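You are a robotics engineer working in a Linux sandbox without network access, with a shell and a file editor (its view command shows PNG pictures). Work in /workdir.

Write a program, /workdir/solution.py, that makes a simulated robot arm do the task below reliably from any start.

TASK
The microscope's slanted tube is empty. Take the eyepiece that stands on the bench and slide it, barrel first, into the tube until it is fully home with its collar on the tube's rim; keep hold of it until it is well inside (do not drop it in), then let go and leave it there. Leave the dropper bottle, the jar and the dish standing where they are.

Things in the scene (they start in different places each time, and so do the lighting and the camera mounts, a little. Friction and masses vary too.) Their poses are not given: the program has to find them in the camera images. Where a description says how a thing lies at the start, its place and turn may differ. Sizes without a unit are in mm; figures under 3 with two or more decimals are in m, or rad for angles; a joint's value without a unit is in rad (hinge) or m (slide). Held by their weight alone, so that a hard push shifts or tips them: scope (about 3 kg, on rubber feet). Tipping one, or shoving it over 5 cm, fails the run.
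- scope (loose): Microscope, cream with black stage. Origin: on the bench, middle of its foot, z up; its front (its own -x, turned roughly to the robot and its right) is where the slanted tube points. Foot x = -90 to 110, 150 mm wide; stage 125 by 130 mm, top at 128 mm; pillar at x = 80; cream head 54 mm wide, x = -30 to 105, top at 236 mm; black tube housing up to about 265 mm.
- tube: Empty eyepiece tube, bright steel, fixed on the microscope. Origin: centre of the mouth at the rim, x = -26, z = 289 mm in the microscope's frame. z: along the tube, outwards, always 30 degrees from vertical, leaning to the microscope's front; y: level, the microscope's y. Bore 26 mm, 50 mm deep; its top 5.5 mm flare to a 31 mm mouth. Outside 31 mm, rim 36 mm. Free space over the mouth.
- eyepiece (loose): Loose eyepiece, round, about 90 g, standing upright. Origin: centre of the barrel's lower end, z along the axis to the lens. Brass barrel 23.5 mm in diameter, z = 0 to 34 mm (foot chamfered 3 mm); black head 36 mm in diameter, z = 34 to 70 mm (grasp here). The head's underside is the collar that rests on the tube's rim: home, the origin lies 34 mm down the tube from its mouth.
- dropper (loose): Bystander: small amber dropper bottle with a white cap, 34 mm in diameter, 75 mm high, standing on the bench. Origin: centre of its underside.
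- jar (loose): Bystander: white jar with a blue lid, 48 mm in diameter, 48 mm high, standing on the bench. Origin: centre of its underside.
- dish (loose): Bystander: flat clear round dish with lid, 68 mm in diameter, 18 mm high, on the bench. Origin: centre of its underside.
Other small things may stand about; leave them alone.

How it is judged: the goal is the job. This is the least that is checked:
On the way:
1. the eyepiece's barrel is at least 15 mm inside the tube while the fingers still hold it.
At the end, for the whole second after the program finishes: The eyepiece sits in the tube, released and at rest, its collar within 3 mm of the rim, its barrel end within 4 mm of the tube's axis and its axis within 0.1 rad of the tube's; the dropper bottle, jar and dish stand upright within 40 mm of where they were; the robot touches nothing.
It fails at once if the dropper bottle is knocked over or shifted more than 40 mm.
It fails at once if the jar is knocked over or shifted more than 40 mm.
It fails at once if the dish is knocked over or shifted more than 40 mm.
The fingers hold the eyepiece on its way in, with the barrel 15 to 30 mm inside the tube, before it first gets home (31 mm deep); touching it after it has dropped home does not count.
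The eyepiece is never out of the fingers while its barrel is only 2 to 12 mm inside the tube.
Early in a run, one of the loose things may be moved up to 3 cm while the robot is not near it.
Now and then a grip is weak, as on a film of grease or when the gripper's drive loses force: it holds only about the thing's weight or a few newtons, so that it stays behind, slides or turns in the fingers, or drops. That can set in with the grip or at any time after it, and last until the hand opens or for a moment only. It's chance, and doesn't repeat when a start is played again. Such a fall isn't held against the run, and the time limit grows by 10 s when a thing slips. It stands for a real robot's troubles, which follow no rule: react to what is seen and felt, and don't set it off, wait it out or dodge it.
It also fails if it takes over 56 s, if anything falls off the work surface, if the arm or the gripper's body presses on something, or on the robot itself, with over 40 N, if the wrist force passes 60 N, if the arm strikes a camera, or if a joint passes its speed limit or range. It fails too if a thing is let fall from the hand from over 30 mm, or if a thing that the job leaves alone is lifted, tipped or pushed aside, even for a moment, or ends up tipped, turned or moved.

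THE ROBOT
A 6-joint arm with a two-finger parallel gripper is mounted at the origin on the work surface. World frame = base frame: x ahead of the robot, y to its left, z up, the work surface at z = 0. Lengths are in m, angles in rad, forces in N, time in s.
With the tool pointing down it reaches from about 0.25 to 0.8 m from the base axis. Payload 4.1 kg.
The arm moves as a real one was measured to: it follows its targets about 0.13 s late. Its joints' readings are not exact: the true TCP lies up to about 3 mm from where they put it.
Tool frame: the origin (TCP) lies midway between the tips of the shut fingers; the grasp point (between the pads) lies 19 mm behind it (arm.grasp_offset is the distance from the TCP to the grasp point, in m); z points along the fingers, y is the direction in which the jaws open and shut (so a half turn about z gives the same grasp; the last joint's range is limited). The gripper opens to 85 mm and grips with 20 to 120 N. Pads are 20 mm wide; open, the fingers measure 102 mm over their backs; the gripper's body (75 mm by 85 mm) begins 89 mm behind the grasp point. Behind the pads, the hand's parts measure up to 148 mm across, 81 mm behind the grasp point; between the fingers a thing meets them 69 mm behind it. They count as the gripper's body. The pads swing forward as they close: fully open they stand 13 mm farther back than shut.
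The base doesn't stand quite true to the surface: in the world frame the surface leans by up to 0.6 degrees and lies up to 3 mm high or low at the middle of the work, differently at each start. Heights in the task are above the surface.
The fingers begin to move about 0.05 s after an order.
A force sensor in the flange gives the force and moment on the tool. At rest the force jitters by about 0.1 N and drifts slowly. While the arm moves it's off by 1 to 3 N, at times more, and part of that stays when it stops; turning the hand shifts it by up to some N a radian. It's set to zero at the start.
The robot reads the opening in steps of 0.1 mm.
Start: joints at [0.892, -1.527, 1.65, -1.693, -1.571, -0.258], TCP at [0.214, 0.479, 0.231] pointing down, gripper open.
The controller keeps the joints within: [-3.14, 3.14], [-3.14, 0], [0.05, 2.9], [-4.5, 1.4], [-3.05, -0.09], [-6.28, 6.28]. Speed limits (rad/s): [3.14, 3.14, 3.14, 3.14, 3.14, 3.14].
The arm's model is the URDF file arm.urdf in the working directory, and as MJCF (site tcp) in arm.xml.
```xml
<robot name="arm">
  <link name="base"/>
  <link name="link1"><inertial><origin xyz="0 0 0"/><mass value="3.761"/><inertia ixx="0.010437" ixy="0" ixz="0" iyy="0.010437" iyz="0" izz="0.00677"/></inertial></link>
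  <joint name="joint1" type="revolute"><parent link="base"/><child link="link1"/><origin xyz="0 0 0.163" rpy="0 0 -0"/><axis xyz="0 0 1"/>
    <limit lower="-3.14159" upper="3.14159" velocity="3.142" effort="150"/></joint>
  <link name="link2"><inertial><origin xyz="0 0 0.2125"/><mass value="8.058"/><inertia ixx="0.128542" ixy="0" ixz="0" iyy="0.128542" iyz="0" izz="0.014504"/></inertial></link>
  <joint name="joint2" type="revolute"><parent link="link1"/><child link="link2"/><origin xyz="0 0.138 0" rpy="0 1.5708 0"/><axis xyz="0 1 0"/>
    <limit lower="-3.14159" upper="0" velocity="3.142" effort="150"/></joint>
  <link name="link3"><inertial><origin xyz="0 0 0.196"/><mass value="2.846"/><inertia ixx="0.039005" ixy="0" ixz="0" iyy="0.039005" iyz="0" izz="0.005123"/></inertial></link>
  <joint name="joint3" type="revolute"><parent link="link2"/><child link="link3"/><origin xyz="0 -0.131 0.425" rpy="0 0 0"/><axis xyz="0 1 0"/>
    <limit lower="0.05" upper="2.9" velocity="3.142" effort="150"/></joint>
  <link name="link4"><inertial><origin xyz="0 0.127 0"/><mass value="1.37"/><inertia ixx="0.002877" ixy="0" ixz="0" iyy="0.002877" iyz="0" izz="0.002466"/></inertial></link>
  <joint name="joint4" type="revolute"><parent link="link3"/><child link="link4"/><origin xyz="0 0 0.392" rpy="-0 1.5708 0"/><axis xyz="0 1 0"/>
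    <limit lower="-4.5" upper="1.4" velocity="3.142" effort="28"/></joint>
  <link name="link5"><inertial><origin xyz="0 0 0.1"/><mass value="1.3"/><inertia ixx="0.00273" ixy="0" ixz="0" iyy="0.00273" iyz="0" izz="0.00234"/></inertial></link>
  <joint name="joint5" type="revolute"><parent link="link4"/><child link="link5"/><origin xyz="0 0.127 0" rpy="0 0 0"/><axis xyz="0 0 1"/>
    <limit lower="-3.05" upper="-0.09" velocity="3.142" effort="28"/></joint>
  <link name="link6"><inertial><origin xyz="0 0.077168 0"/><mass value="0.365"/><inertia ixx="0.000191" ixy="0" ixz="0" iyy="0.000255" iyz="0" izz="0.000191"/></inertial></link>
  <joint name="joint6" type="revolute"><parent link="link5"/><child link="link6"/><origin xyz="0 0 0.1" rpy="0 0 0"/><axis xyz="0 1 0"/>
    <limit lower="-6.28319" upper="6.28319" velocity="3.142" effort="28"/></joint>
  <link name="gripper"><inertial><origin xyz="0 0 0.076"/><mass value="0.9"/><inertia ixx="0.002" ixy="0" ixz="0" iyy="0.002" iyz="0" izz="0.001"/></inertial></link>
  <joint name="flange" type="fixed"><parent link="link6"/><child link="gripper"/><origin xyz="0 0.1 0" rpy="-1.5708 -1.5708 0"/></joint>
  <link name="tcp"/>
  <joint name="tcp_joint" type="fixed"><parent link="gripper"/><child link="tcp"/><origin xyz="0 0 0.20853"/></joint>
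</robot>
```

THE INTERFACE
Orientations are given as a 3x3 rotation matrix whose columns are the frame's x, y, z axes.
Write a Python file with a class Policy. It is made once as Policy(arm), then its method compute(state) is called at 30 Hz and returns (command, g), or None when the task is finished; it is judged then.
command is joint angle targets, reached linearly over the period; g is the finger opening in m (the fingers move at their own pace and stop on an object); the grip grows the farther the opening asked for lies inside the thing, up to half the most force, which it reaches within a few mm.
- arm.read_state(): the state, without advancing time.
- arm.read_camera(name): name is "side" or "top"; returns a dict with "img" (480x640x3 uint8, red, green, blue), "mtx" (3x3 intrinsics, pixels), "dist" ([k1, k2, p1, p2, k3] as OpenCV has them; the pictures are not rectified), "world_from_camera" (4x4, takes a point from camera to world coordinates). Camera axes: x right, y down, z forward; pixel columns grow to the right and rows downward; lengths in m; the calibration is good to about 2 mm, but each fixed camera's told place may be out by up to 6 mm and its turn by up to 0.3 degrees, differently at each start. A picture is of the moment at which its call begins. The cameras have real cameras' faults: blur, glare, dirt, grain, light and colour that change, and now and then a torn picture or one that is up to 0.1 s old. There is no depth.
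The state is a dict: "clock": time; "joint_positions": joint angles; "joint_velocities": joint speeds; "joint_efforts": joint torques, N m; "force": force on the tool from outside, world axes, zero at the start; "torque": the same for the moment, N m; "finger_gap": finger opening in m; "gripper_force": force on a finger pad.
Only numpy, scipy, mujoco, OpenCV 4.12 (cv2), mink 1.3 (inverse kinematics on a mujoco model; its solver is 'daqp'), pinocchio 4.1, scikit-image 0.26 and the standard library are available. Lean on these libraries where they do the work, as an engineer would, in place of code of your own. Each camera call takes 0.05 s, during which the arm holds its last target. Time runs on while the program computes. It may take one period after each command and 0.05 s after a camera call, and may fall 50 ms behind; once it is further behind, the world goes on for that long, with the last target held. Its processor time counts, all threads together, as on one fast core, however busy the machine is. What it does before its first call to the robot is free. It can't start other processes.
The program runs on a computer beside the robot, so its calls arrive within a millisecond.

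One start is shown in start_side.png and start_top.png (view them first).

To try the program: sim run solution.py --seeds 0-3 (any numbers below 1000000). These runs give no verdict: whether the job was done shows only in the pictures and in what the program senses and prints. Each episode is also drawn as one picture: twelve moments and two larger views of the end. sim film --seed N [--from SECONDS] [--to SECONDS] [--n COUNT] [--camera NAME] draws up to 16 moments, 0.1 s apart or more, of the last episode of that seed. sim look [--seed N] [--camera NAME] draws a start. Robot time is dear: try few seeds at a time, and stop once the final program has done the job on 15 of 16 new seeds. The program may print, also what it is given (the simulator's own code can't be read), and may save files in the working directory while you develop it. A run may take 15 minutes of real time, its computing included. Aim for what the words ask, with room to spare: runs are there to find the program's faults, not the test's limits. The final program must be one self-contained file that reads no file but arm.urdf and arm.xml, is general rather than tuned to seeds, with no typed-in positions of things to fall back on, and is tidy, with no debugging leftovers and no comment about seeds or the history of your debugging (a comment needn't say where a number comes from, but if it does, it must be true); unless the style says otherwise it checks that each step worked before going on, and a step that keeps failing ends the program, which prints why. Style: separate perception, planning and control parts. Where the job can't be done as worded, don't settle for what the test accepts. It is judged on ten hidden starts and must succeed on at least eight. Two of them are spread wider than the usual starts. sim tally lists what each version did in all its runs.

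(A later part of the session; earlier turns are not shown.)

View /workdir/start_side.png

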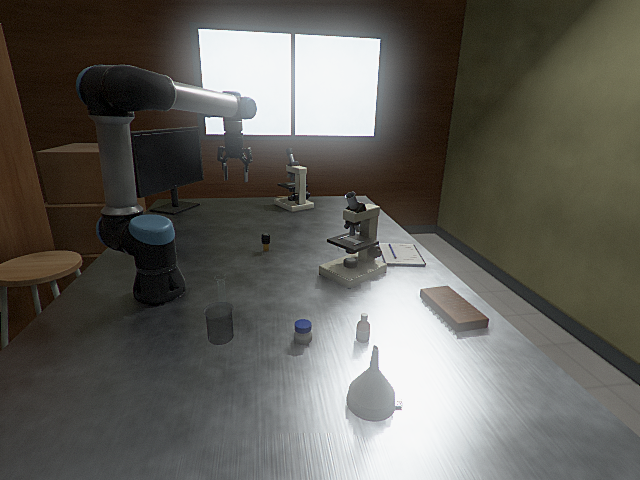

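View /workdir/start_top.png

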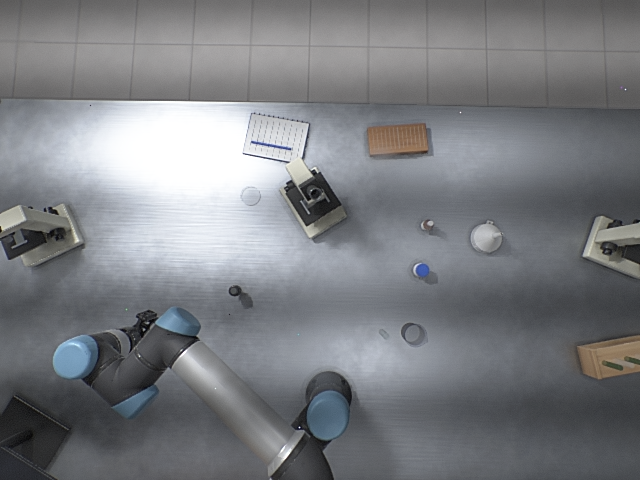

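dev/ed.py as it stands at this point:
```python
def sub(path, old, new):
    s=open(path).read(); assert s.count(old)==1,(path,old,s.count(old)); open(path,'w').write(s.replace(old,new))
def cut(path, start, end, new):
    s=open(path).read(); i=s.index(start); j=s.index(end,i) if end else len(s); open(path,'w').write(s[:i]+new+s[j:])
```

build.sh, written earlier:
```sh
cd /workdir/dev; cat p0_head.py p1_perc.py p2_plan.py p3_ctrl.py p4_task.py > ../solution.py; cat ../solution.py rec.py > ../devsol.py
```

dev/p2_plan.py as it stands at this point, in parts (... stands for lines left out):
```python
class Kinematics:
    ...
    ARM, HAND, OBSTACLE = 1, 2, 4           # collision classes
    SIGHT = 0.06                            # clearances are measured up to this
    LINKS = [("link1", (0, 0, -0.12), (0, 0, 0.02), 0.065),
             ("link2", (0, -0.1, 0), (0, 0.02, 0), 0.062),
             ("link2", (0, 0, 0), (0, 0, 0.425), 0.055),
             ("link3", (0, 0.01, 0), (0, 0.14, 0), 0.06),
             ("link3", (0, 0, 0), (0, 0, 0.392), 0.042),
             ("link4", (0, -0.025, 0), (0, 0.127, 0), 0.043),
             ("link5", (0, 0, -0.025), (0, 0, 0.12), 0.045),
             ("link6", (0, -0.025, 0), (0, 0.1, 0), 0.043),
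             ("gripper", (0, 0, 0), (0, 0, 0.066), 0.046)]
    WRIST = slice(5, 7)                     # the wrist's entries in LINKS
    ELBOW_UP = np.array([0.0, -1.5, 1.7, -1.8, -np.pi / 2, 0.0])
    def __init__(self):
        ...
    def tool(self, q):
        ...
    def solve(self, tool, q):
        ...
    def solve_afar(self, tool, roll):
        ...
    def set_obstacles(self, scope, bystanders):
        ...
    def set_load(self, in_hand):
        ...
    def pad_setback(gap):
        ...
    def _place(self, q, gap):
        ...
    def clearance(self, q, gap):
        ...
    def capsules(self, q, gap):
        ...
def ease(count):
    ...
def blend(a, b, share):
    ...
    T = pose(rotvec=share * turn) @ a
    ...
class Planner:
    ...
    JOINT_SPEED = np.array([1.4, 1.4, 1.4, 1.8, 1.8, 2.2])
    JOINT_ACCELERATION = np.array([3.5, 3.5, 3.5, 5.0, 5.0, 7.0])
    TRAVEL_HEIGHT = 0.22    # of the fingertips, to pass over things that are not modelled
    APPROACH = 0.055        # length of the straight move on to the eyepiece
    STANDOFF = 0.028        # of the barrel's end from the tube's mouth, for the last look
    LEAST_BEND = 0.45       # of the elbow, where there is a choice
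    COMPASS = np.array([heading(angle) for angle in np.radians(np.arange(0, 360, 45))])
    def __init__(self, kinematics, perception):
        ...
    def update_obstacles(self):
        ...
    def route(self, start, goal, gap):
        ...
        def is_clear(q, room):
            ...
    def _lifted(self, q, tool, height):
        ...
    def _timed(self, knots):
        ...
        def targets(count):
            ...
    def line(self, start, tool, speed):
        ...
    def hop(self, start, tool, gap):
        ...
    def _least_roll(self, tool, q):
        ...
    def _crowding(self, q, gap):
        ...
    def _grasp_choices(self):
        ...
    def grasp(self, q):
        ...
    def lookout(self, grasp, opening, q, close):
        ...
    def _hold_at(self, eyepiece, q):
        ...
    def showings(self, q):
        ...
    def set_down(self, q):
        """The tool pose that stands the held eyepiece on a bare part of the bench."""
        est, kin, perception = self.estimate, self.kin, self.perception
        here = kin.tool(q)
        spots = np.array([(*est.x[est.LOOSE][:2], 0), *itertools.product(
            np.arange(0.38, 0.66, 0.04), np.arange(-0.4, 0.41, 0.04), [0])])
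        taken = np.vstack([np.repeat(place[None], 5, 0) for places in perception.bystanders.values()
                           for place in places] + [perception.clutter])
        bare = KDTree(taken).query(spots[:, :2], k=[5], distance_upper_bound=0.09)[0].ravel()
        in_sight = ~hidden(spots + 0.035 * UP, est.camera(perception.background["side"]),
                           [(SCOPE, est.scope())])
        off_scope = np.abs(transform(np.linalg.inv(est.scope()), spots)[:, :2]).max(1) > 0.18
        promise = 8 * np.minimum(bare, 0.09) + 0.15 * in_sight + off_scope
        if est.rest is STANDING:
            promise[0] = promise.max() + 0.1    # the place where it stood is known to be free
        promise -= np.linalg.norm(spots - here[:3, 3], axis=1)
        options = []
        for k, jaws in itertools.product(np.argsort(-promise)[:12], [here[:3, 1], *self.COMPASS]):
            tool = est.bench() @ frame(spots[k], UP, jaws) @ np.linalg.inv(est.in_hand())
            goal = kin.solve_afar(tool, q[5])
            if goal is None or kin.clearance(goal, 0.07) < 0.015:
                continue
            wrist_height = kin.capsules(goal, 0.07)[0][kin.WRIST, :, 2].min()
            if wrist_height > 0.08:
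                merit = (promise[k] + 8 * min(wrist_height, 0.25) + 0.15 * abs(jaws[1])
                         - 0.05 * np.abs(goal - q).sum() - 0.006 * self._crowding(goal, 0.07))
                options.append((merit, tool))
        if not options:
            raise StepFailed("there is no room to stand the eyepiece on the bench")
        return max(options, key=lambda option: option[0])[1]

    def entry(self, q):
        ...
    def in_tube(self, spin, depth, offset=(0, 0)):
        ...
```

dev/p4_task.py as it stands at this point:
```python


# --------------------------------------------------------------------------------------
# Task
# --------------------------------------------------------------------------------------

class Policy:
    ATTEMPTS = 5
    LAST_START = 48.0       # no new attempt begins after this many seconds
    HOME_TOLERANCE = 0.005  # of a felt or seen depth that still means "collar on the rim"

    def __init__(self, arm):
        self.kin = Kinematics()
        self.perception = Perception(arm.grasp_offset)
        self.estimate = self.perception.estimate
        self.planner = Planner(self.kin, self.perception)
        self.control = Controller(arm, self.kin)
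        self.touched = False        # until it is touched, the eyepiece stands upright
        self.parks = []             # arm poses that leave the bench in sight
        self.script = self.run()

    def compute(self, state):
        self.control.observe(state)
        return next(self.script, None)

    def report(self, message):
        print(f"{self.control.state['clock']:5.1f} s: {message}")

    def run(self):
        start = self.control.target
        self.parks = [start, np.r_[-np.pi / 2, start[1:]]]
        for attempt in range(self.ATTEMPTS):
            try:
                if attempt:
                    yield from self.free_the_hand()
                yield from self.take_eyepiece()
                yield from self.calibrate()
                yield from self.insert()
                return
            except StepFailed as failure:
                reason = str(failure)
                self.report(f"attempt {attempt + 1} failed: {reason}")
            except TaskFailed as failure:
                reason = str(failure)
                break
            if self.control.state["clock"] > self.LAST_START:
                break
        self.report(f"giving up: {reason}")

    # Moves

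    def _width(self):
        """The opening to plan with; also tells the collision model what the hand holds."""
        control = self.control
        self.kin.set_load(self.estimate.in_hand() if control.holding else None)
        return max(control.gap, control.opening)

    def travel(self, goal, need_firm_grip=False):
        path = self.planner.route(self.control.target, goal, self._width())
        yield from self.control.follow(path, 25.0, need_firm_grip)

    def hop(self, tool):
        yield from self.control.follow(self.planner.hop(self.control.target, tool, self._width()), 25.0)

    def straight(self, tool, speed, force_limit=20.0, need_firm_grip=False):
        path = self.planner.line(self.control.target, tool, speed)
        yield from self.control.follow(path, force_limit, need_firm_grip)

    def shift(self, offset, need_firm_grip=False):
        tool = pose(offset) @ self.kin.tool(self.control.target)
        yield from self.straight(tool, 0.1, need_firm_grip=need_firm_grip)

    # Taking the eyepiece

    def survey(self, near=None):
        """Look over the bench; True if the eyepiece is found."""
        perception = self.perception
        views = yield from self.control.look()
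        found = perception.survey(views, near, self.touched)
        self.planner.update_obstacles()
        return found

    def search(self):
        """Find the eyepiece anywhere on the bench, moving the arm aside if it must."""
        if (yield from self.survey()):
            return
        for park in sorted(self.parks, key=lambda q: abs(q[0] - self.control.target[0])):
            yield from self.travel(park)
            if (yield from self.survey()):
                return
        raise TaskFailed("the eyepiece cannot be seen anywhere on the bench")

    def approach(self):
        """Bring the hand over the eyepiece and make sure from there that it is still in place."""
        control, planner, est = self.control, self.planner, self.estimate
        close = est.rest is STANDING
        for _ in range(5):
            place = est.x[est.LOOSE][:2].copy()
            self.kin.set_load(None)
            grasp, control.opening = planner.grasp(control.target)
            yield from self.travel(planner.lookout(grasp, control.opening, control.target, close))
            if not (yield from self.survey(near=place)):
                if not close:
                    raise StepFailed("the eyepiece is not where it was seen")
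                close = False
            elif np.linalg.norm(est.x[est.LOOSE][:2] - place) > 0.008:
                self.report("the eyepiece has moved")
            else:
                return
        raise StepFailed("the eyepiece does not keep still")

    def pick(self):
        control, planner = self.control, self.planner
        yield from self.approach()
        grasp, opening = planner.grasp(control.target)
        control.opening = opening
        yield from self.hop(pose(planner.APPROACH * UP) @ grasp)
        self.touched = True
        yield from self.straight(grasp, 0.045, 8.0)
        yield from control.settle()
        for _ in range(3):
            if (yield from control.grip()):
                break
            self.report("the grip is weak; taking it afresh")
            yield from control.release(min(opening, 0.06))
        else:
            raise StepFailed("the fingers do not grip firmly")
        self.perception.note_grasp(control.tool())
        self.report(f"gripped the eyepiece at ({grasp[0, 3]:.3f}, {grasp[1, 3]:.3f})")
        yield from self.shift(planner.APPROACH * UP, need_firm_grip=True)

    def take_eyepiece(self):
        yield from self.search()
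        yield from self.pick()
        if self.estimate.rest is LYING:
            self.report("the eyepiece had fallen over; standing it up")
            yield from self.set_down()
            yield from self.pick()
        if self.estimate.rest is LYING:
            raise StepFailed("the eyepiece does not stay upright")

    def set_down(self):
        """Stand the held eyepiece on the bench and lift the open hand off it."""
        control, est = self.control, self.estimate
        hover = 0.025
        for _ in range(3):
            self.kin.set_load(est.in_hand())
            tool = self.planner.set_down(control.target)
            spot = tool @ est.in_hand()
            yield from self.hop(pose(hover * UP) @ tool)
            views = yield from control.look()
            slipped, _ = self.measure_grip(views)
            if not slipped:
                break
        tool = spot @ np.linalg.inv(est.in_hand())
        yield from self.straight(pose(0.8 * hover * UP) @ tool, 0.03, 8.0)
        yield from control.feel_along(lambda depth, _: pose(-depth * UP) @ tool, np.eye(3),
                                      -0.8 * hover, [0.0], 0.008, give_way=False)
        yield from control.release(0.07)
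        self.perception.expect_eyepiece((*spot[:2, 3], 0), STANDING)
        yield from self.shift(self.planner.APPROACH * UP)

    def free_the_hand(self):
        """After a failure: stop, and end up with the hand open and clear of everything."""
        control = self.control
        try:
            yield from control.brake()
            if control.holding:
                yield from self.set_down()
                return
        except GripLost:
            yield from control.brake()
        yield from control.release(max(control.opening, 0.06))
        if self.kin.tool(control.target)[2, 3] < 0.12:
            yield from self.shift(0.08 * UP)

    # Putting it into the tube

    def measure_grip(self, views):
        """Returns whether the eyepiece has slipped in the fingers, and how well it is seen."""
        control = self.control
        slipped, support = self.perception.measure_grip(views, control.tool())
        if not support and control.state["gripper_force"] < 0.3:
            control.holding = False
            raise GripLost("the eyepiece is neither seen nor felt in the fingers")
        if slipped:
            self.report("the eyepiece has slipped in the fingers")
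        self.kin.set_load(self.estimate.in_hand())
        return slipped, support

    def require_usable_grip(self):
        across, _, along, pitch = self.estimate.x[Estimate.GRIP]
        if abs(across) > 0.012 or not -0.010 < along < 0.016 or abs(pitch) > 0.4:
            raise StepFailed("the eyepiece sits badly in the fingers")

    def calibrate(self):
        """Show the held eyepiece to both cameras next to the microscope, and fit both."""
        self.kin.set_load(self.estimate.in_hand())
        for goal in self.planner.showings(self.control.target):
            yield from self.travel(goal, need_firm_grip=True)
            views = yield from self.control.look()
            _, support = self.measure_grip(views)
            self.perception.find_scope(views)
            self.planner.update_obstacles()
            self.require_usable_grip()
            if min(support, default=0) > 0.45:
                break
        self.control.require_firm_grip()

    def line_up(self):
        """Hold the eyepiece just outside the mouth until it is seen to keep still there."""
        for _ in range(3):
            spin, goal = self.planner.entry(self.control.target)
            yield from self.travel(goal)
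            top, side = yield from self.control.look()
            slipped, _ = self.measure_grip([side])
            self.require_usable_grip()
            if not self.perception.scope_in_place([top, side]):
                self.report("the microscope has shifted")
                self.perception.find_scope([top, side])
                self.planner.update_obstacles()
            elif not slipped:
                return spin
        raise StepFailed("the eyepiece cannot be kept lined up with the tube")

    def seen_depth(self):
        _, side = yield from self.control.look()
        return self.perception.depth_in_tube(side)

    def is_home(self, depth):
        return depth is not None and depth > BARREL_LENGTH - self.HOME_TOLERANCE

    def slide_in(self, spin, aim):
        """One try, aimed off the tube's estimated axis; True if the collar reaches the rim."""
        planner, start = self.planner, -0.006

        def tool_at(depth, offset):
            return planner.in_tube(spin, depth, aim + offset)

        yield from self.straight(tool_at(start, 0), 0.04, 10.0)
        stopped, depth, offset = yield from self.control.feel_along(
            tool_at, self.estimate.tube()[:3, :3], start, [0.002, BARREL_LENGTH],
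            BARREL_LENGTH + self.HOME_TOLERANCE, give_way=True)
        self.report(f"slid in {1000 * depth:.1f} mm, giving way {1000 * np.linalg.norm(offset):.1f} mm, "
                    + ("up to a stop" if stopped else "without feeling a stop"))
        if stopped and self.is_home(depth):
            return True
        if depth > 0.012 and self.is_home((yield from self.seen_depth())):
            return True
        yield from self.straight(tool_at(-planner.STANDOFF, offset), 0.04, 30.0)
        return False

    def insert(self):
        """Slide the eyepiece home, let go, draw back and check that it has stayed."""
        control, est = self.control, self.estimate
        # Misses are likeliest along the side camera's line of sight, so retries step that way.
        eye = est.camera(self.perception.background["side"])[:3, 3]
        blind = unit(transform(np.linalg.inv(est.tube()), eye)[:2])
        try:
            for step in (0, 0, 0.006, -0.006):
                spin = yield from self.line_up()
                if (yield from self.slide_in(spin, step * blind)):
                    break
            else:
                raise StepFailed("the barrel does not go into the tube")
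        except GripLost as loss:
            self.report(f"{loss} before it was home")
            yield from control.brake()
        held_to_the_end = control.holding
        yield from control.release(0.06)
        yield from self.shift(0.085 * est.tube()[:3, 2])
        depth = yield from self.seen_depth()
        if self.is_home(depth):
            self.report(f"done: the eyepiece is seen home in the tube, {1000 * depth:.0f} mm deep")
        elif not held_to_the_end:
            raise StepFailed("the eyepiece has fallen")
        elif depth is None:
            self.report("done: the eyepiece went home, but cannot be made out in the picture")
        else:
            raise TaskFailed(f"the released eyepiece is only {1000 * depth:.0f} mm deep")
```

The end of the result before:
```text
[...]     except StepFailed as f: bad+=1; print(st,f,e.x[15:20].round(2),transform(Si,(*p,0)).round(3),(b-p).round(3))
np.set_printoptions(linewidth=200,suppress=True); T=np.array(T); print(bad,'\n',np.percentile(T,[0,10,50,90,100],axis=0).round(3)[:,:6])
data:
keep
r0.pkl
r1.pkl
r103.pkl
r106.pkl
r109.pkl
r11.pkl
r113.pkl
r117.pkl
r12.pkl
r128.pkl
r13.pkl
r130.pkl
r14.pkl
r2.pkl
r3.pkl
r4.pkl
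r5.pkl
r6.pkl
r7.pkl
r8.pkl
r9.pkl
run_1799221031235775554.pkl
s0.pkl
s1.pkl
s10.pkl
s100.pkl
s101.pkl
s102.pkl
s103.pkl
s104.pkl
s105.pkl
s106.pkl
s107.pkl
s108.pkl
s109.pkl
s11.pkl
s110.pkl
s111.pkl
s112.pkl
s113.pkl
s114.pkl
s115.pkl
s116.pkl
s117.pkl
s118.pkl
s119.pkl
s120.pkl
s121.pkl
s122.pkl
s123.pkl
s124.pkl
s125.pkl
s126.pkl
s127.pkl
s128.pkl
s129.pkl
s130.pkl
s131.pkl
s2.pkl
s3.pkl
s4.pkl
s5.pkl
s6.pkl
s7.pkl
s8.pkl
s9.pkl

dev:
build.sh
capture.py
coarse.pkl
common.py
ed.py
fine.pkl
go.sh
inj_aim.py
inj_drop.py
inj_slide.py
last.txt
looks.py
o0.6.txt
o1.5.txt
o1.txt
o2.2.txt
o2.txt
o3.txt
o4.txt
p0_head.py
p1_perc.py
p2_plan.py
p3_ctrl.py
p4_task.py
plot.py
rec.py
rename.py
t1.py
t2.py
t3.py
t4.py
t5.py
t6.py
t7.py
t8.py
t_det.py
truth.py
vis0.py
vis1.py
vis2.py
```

```bash
cd /workdir/dev && python - <<'X'
from ed import *
sub('p2_plan.py','''        if est.rest is STANDING:
            promise[0] = promise.max() + 0.1    # the place where it stood is known to be free
        promise -= np.linalg.norm(spots - here[:3, 3], axis=1)
''','''        distance = np.linalg.norm(spots - here[:3, 3], axis=1)
        if est.rest is STANDING:
            # The place where it stood is known to be free; from close by it goes straight back.
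            promise[0] = promise.max() + (3.0 if distance[0] < 0.25 else 0.2)
        promise -= distance
''')
sub('p4_task.py','''                if attempt:
                    yield from self.free_the_hand()
                yield from self.take_eyepiece()
''','''                place_known = attempt > 0 and (yield from self.free_the_hand())
                if not place_known:
                    yield from self.search()
                yield from self.take_eyepiece()
''')
sub('p4_task.py','''    def take_eyepiece(self):
        yield from self.search()
''','''    def take_eyepiece(self):
''')
sub('p4_task.py','''        """After a failure: stop, and end up with the hand open and clear of everything."""''',
'''        """After a failure: stop, and end up with the hand open and clear of everything.

        Returns whether the eyepiece was still held and has been stood on the bench.
        """''')
sub('p4_task.py','''                yield from self.set_down()
                return
        except GripLost:''','''                yield from self.set_down()
                return True
        except GripLost:''')
sub('p4_task.py','''            yield from self.shift(0.08 * UP)
''','''            yield from self.shift(0.08 * UP)
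        return False
''')
X
cd /workdir; cat dev/build.sh dev/inj_slide.py dev/inj_drop.py; tail -30 devslide.py
```

```text
cd /workdir/dev; cat p0_head.py p1_perc.py p2_plan.py p3_ctrl.py p4_task.py > ../solution.py; cat ../solution.py rec.py > ../devsol.py
_B2=Policy
class Policy(_B2):
    t0=None; over=False
    def compute(s,st):
        r=super().compute(st)
        if r is None: return r
        z=0.045 if s.estimate.x[16]<0.03 else 0.25
        if s.t0 is None and s.control.holding and s.control.tool()[2,3]>z: s.t0=st['clock']; print('INJECT weak',s.t0,z)
        if s.t0 is not None and not s.over:
            if r[1]>0.036: s.over=True; return r
            return r[0],0.0350
        return r
_B2=Policy
class Policy(_B2):
    t0=None
    def compute(s,st):
        r=super().compute(st)
        if r is None: return r
        if s.t0 is None and s.control.holding and s.control.tool()[2,3]>0.13: s.t0=st['clock']; print('INJECT drop',s.t0,s.control.tool()[:3,3].round(3))
        if s.t0 is not None and st['clock']<s.t0+0.3: return r[0],0.040
        return r
                if not s.looks or s.looks[-1]['state'] is not s.control.state:
                    s.looks.append(dict(state=s.control.state,top=[],side=[],x=s.estimate.x.copy(),P=s.estimate.P.copy(),rest=s.estimate.rest.copy(),holding=s.control.holding))
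                s.looks[-1][n].append(f); return f
        super().__init__(A())
    def compute(s,st):
        t=_tm.process_time()
        try: r=super().compute(st)
        except Exception: _tb.print_exc(file=__import__('sys').stdout); r=None
        s.log.append((st,r,_tm.process_time()-t))
        if r is None or st['clock']>TMAX:
            f=f'data/run_{_tm.time_ns()}.pkl'
            _pk.dump(dict(log=s.log,looks=s.looks[:1]+s.looks[1:][-8:],x=s.estimate.x,P=s.estimate.P),open(f,'wb')); print(f); return None
        return r
TMAX=55
_mg=Perception.measure_grip
def _dbg(s,v,t):
    r=_mg(s,v,t); print('   grip',len(v),r[0],round(r[1],2),(s.estimate.x[21:]*1e3).round(1).tolist()); return r
Perception.measure_grip=_dbg
_B2=Policy
class Policy(_B2):
    t0=None; over=False
    def compute(s,st):
        r=super().compute(st)
        if r is None: return r
        z=0.045 if s.estimate.x[16]<0.03 else 0.25
        if s.t0 is None and s.control.holding and s.control.tool()[2,3]>z: s.t0=st['clock']; print('INJECT weak',s.t0,z)
        if s.t0 is not None and not s.over:
            if r[1]>0.036: s.over=True; return r
            return r[0],0.0350
        return r
```

```bash
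cd /workdir && sh dev/build.sh && sed 's/z=0.045 if .*/z=0.045/' dev/inj_slide.py | cat solution.py - > devslide.py && cat solution.py dev/inj_drop.py > devdrop.py && sim run devslide.py --seeds 200 && sim run devdrop.py --seeds 117
```

```text
seed 200: ran (34.77 s, 2.73 s of it while the program computed)
  peaks (forces smoothed over 0.04 s; joint_speed as a share of its limit): {'wrist_N': 10.91, 'joint_speed': 0.56}
  printed:
      7.1 s: gripped the eyepiece at (0.440, 0.381)
    INJECT weak 7.4 0.045
      7.9 s: attempt 1 failed: the grip has gone weak
     19.9 s: gripped the eyepiece at (0.439, 0.376)
     31.4 s: slid in 36.9 mm, giving way 1.3 mm, up to a stop
     33.2 s: done: the eyepiece is seen home in the tube, 34 mm deep
seed 200 drawn, picture: /workdir/pics/film_80_200.png
1 run
seed 117: ran (18.25 s, 4.32 s of it while the program computed)
  peaks (forces smoothed over 0.04 s; joint_speed as a share of its limit): {'wrist_N': 7.53, 'joint_speed': 0.5}
  printed:
      8.9 s: gripped the eyepiece at (0.490, -0.278)
    INJECT drop 10.0417 [ 0.5  -0.26  0.13]
     10.4 s: attempt 1 failed: the grip has gone weak
     11.6 s: attempt 2 failed: the hand has no room to reach the eyepiece
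     13.1 s: attempt 3 failed: the hand has no room to reach the eyepiece
     14.6 s: attempt 4 failed: the hand has no room to reach the eyepiece
     16.0 s: attempt 5 failed: the hand has no room to reach the eyepiece
     16.0 s: giving up: the hand has no room to reach the eyepiece
seed 117 drawn, picture: /workdir/pics/film_81_117.png
1 run
```

View /workdir/pics/film_81_117.png

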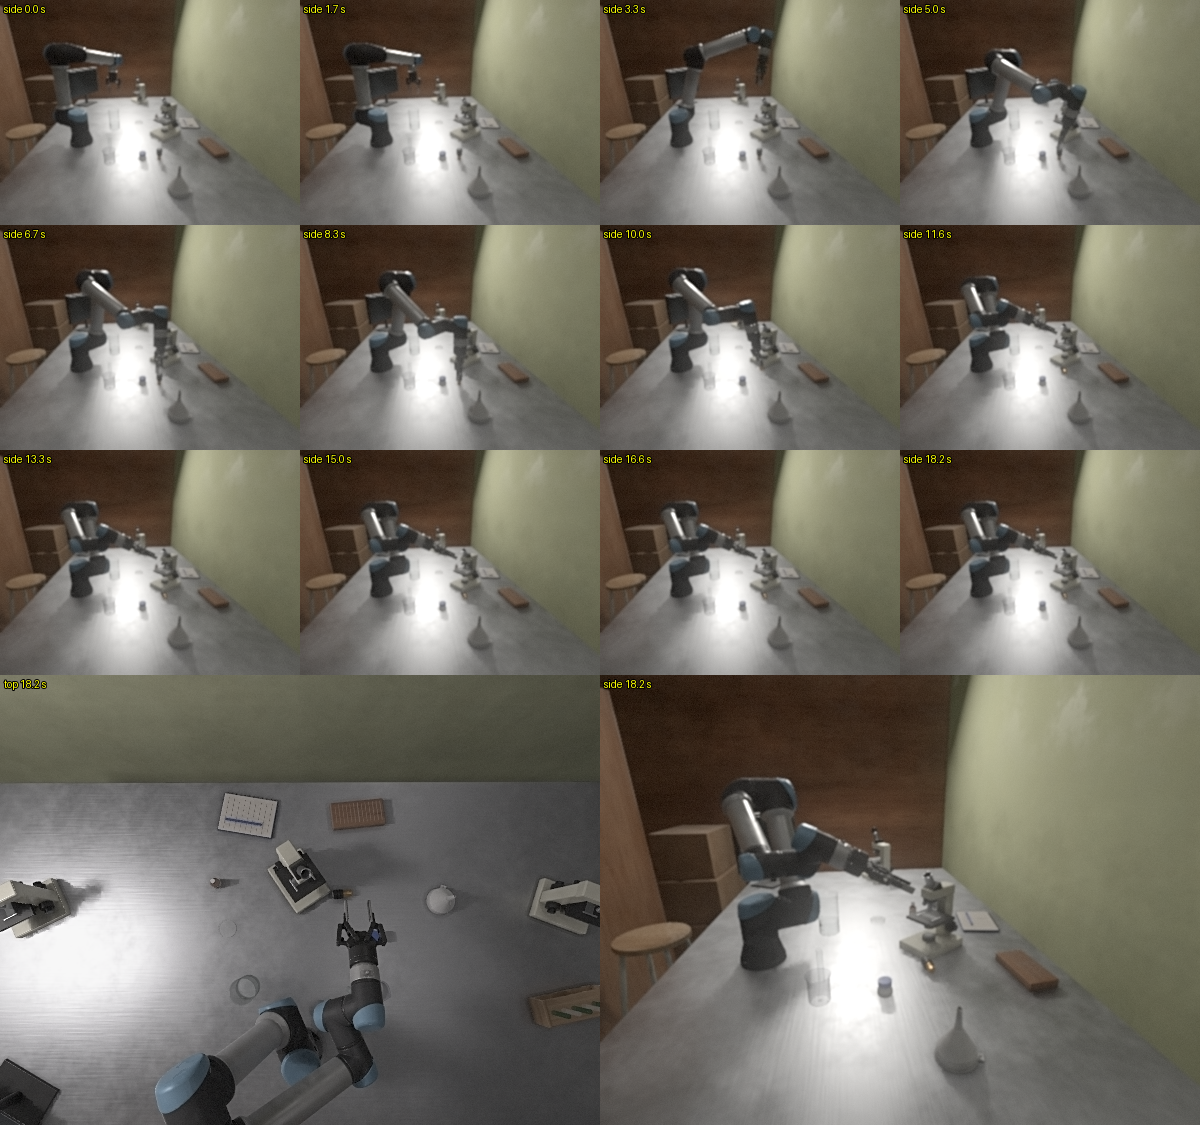

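```bash
cd /workdir && sim run solution.py --seeds 204-207
```

```text
seed 204: ran (21.31 s, 1.94 s of it while the program computed)
  peaks (forces smoothed over 0.04 s; joint_speed as a share of its limit): {'wrist_N': 8.96, 'joint_speed': 0.58}
  printed:
      7.4 s: gripped the eyepiece at (0.548, 0.338)
     17.9 s: slid in 34.4 mm, giving way 0.4 mm, up to a stop
     19.7 s: done: the eyepiece is seen home in the tube, 33 mm deep
seed 205: ran (24.06 s, 2.09 s of it while the program computed)
  peaks (forces smoothed over 0.04 s; joint_speed as a share of its limit): {'wrist_N': 11.61, 'joint_speed': 0.53}
  printed:
      9.3 s: gripped the eyepiece at (0.413, -0.138)
     20.7 s: slid in 33.9 mm, giving way 0.2 mm, up to a stop
     22.5 s: done: the eyepiece is seen home in the tube, 36 mm deep
seed 206: ran (27.19 s, 2.56 s of it while the program computed)
  peaks (forces smoothed over 0.04 s; joint_speed as a share of its limit): {'wrist_N': 8.99, 'joint_speed': 0.67}
  printed:
      5.2 s: the eyepiece has moved
     11.0 s: the grip is weak; taking it afresh
     12.4 s: the grip is weak; taking it afresh
     13.8 s: gripped the eyepiece at (0.597, -0.252)
     23.8 s: slid in 34.6 mm, giving way 0.1 mm, up to a stop
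     25.6 s: done: the eyepiece is seen home in the tube, 33 mm deep
seed 207: ran (22.22 s, 1.95 s of it while the program computed)
  peaks (forces smoothed over 0.04 s; joint_speed as a share of its limit): {'wrist_N': 9.61, 'joint_speed': 0.56}
  printed:
      8.0 s: gripped the eyepiece at (0.483, 0.350)
     18.8 s: slid in 35.3 mm, giving way 0.2 mm, up to a stop
     20.6 s: done: the eyepiece is seen home in the tube, 36 mm deep
seed 204 drawn, picture: /workdir/pics/film_85_204.png
seed 205 drawn, picture: /workdir/pics/film_85_205.png
seed 206 drawn, picture: /workdir/pics/film_85_206.png
seed 207 drawn, picture: /workdir/pics/film_85_207.png
4 run
```

```bash
cd /workdir && sim run solution.py --seeds 208-211
```

```text
seed 208: ran (26.55 s, 1.98 s of it while the program computed)
  peaks (forces smoothed over 0.04 s; joint_speed as a share of its limit): {'wrist_N': 7.38, 'joint_speed': 0.52}
  printed:
      8.8 s: gripped the eyepiece at (0.512, -0.311)
     22.8 s: slid in 39.0 mm, giving way 0.1 mm, without feeling a stop
     24.9 s: done: the eyepiece is seen home in the tube, 33 mm deep
seed 209: ran (22.15 s, 1.88 s of it while the program computed)
  peaks (forces smoothed over 0.04 s; joint_speed as a share of its limit): {'wrist_N': 10.49, 'joint_speed': 0.56}
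  printed:
      7.1 s: gripped the eyepiece at (0.436, 0.364)
     18.8 s: slid in 36.1 mm, giving way 0.8 mm, up to a stop
     20.6 s: done: the eyepiece is seen home in the tube, 35 mm deep
seed 210: ran (24.27 s, 2.67 s of it while the program computed)
  peaks (forces smoothed over 0.04 s; joint_speed as a share of its limit): {'wrist_N': 10.55, 'joint_speed': 0.55}
  printed:
      3.8 s: the eyepiece has moved
      9.9 s: gripped the eyepiece at (0.497, 0.271)
     20.8 s: slid in 34.7 mm, giving way 0.3 mm, up to a stop
     22.7 s: done: the eyepiece is seen home in the tube, 34 mm deep
seed 211: ran (22.1 s, 1.97 s of it while the program computed)
  peaks (forces smoothed over 0.04 s; joint_speed as a share of its limit): {'wrist_N': 10.48, 'joint_speed': 0.55}
  printed:
      8.8 s: gripped the eyepiece at (0.514, -0.208)
     18.7 s: slid in 34.7 mm, giving way 0.2 mm, up to a stop
     20.5 s: done: the eyepiece is seen home in the tube, 33 mm deep
seed 208 drawn, picture: /workdir/pics/film_89_208.png
seed 209 drawn, picture: /workdir/pics/film_89_209.png
seed 210 drawn, picture: /workdir/pics/film_89_210.png
seed 211 drawn, picture: /workdir/pics/film_89_211.png
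4 run
```

View /workdir/pics/film_89_208.png

```bash
cd /workdir && sim film --seed 208 --from 17 --to 26.5 --n 4 --camera side
```

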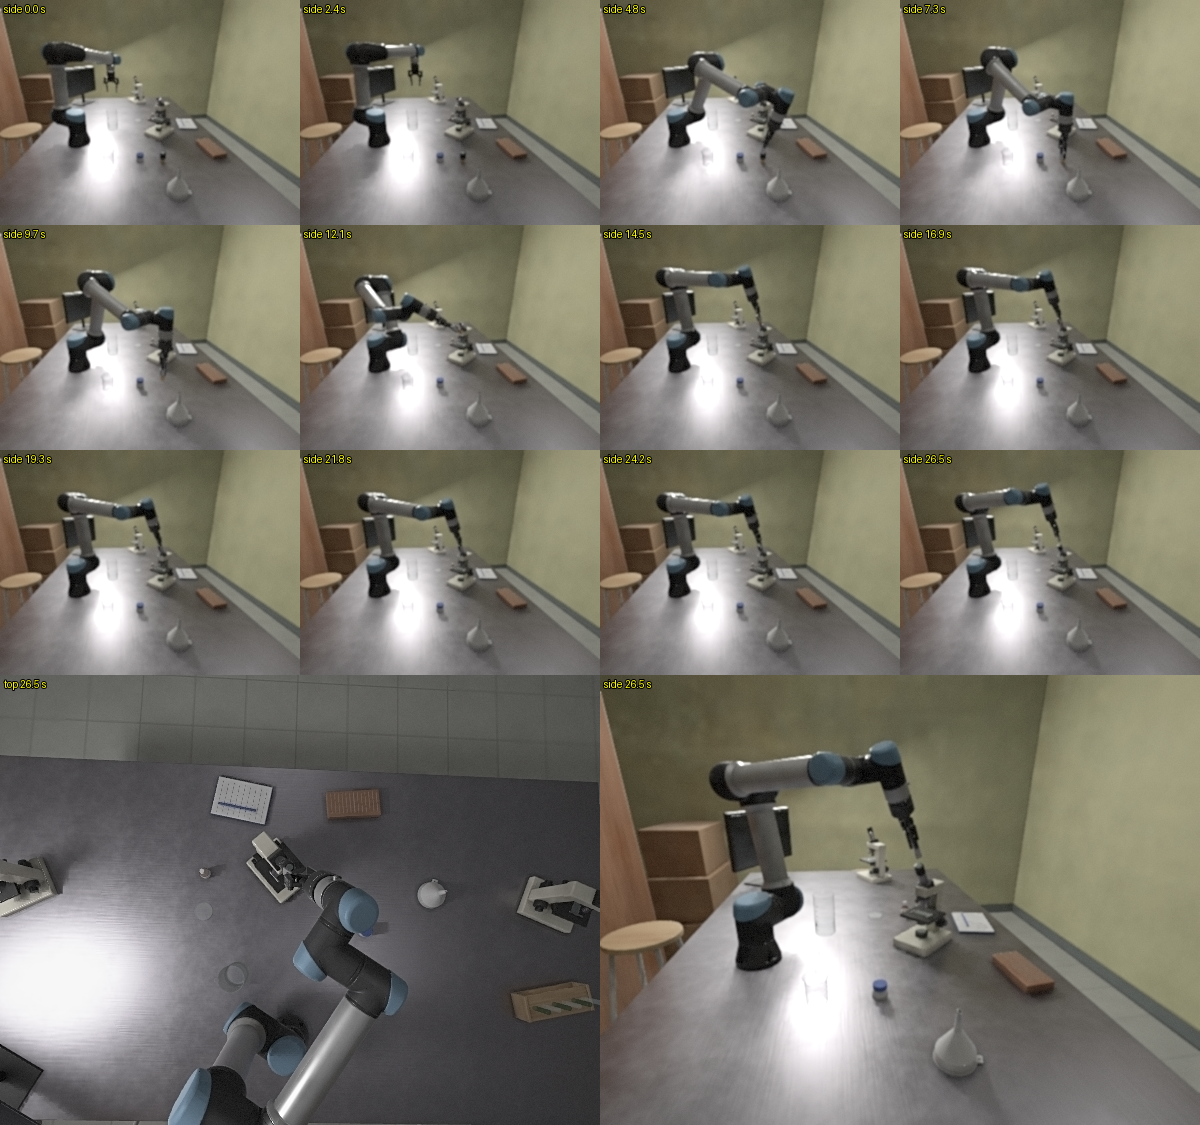

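```text
picture: /workdir/pics/part_5_208.png
```

```bash
cd /workdir && sim run solution.py --seeds 212-215
```

```text
seed 212: ran (22.22 s, 2.16 s of it while the program computed)
  peaks (forces smoothed over 0.04 s; joint_speed as a share of its limit): {'wrist_N': 11.22, 'joint_speed': 0.55}
  printed:
      8.8 s: gripped the eyepiece at (0.581, -0.287)
     18.8 s: slid in 33.9 mm, giving way 0.2 mm, up to a stop
     20.6 s: done: the eyepiece is seen home in the tube, 33 mm deep
seed 213: ran (22.57 s, 1.87 s of it while the program computed)
  peaks (forces smoothed over 0.04 s; joint_speed as a share of its limit): {'wrist_N': 9.7, 'joint_speed': 0.56}
  printed:
      9.3 s: gripped the eyepiece at (0.437, -0.332)
     19.2 s: slid in 31.8 mm, giving way 0.2 mm, up to a stop
     21.0 s: done: the eyepiece is seen home in the tube, 32 mm deep
seed 214: ran (21.95 s, 2.08 s of it while the program computed)
  peaks (forces smoothed over 0.04 s; joint_speed as a share of its limit): {'wrist_N': 9.75, 'joint_speed': 0.56}
  printed:
      8.4 s: gripped the eyepiece at (0.450, -0.242)
     18.6 s: slid in 33.9 mm, giving way 0.2 mm, up to a stop
     20.4 s: done: the eyepiece is seen home in the tube, 36 mm deep
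seed 215: ran (24.28 s, 2.32 s of it while the program computed)
  peaks (forces smoothed over 0.04 s; joint_speed as a share of its limit): {'wrist_N': 9.42, 'joint_speed': 0.56}
  printed:
      7.5 s: gripped the eyepiece at (0.576, 0.298)
     20.9 s: slid in 34.8 mm, giving way 0.9 mm, up to a stop
     22.7 s: done: the eyepiece is seen home in the tube, 34 mm deep
seed 212 drawn, picture: /workdir/pics/film_93_212.png
seed 213 drawn, picture: /workdir/pics/film_93_213.png
seed 214 drawn, picture: /workdir/pics/film_93_214.png
seed 215 drawn, picture: /workdir/pics/film_93_215.png
4 run
```

```bash
cd /workdir && sim run solution.py --seeds 216-219; sim tally | tail -5
```

```text
seed 216: ran (22.17 s, 2.14 s of it while the program computed)
  peaks (forces smoothed over 0.04 s; joint_speed as a share of its limit): {'wrist_N': 9.89, 'joint_speed': 0.57}
  printed:
      7.8 s: gripped the eyepiece at (0.521, 0.215)
     18.8 s: slid in 33.7 mm, giving way 0.3 mm, up to a stop
     20.6 s: done: the eyepiece is seen home in the tube, 32 mm deep
seed 217: ran (23.65 s, 2.48 s of it while the program computed)
  peaks (forces smoothed over 0.04 s; joint_speed as a share of its limit): {'wrist_N': 7.33, 'joint_speed': 0.53}
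  printed:
      4.3 s: the eyepiece has moved
     10.0 s: gripped the eyepiece at (0.571, -0.416)
     20.2 s: slid in 32.8 mm, giving way 0.2 mm, up to a stop
     22.1 s: done: the eyepiece is seen home in the tube, 31 mm deep
seed 218: ran (22.42 s, 2.02 s of it while the program computed)
  peaks (forces smoothed over 0.04 s; joint_speed as a share of its limit): {'wrist_N': 9.59, 'joint_speed': 0.53}
  printed:
      7.5 s: gripped the eyepiece at (0.399, 0.266)
     19.0 s: slid in 34.7 mm, giving way 0.2 mm, up to a stop
     20.8 s: done: the eyepiece is seen home in the tube, 33 mm deep
seed 219: ran (21.97 s, 2.17 s of it while the program computed)
  peaks (forces smoothed over 0.04 s; joint_speed as a share of its limit): {'wrist_N': 8.86, 'joint_speed': 0.51}
  printed:
      7.7 s: gripped the eyepiece at (0.471, 0.240)
     18.6 s: slid in 33.7 mm, giving way 0.5 mm, up to a stop
     20.4 s: done: the eyepiece is seen home in the tube, 35 mm deep
seed 216 drawn, picture: /workdir/pics/film_97_216.png
seed 217 drawn, picture: /workdir/pics/film_97_217.png
seed 218 drawn, picture: /workdir/pics/film_97_218.png
seed 219 drawn, picture: /workdir/pics/film_97_219.png
4 run
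version 14, devslide.py: 2 runs, on seeds 106,128; peak wrist force 10 N, highest fall 0 mm, largest shift of a thing to be left alone 0 mm
version 15, solution.py: 4 runs, on seeds 200-203; peak wrist force 12 N, highest fall 0 mm, largest shift of a thing to be left alone 0 mm
version 16, devslide.py: 1 runs, on seeds 200; peak wrist force 11 N, highest fall 0 mm, largest shift of a thing to be left alone 0 mm
version 17, devdrop.py: 1 runs, on seeds 117; peak wrist force 8 N, highest fall 83 mm, largest shift of a thing to be left alone 0 mm
version 18, solution.py as it stands: 16 runs, on seeds 204-219; peak wrist force 12 N, highest fall 0 mm, largest shift of a thing to be left alone 0 mm
```

```bash
cd /workdir && python - <<'X'
import cv2,glob,numpy as np
t=[]
for s in range(204,220):
    im=cv2.imread(sorted(glob.glob(f'pics/film_*_{s}.png'))[-1])[675:,600:]
    c=cv2.resize(im[135:285,255:405],(300,300),interpolation=cv2.INTER_CUBIC)
    cv2.putText(c,str(s),(5,20),0,0.6,(0,255,255),2); t.append(c)
cv2.imwrite('pics/a.png',np.vstack([np.hstack(t[i:i+4]) for i in range(0,16,4)]))
X
mv devaim.py devdrop.py devslide.py devsol.py dev/; grep -n -i -E "seed|dbg|debug|todo|open\(|pickle" solution.py; sim tally | tail -1
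```

View /workdir/pics/a.png

```text
552:    def _in_the_open(self, view, points):
562:        clear = self._in_the_open(view, points) & ((np.abs(x - 0.01) > 0.108) | (np.abs(y) > 0.083))
599:        self.clutter = odd[self._in_the_open(top, odd), :2]
version 18, solution.py as it stands: 16 runs, on seeds 204-219; peak wrist force 12 N, highest fall 0 mm, largest shift of a thing to be left alone 0 mm
```

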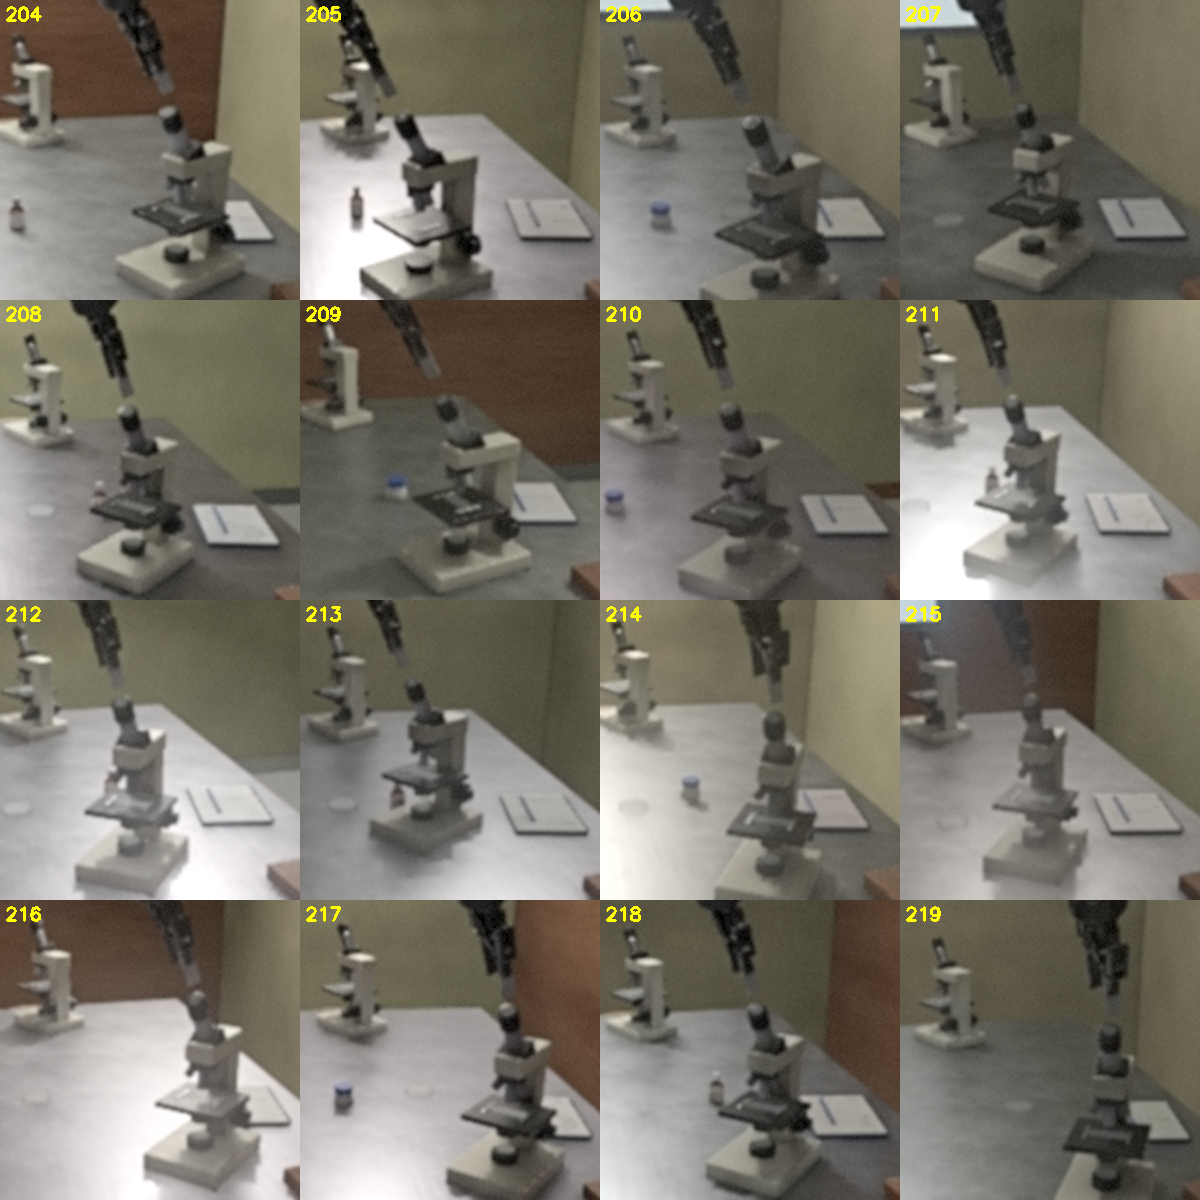

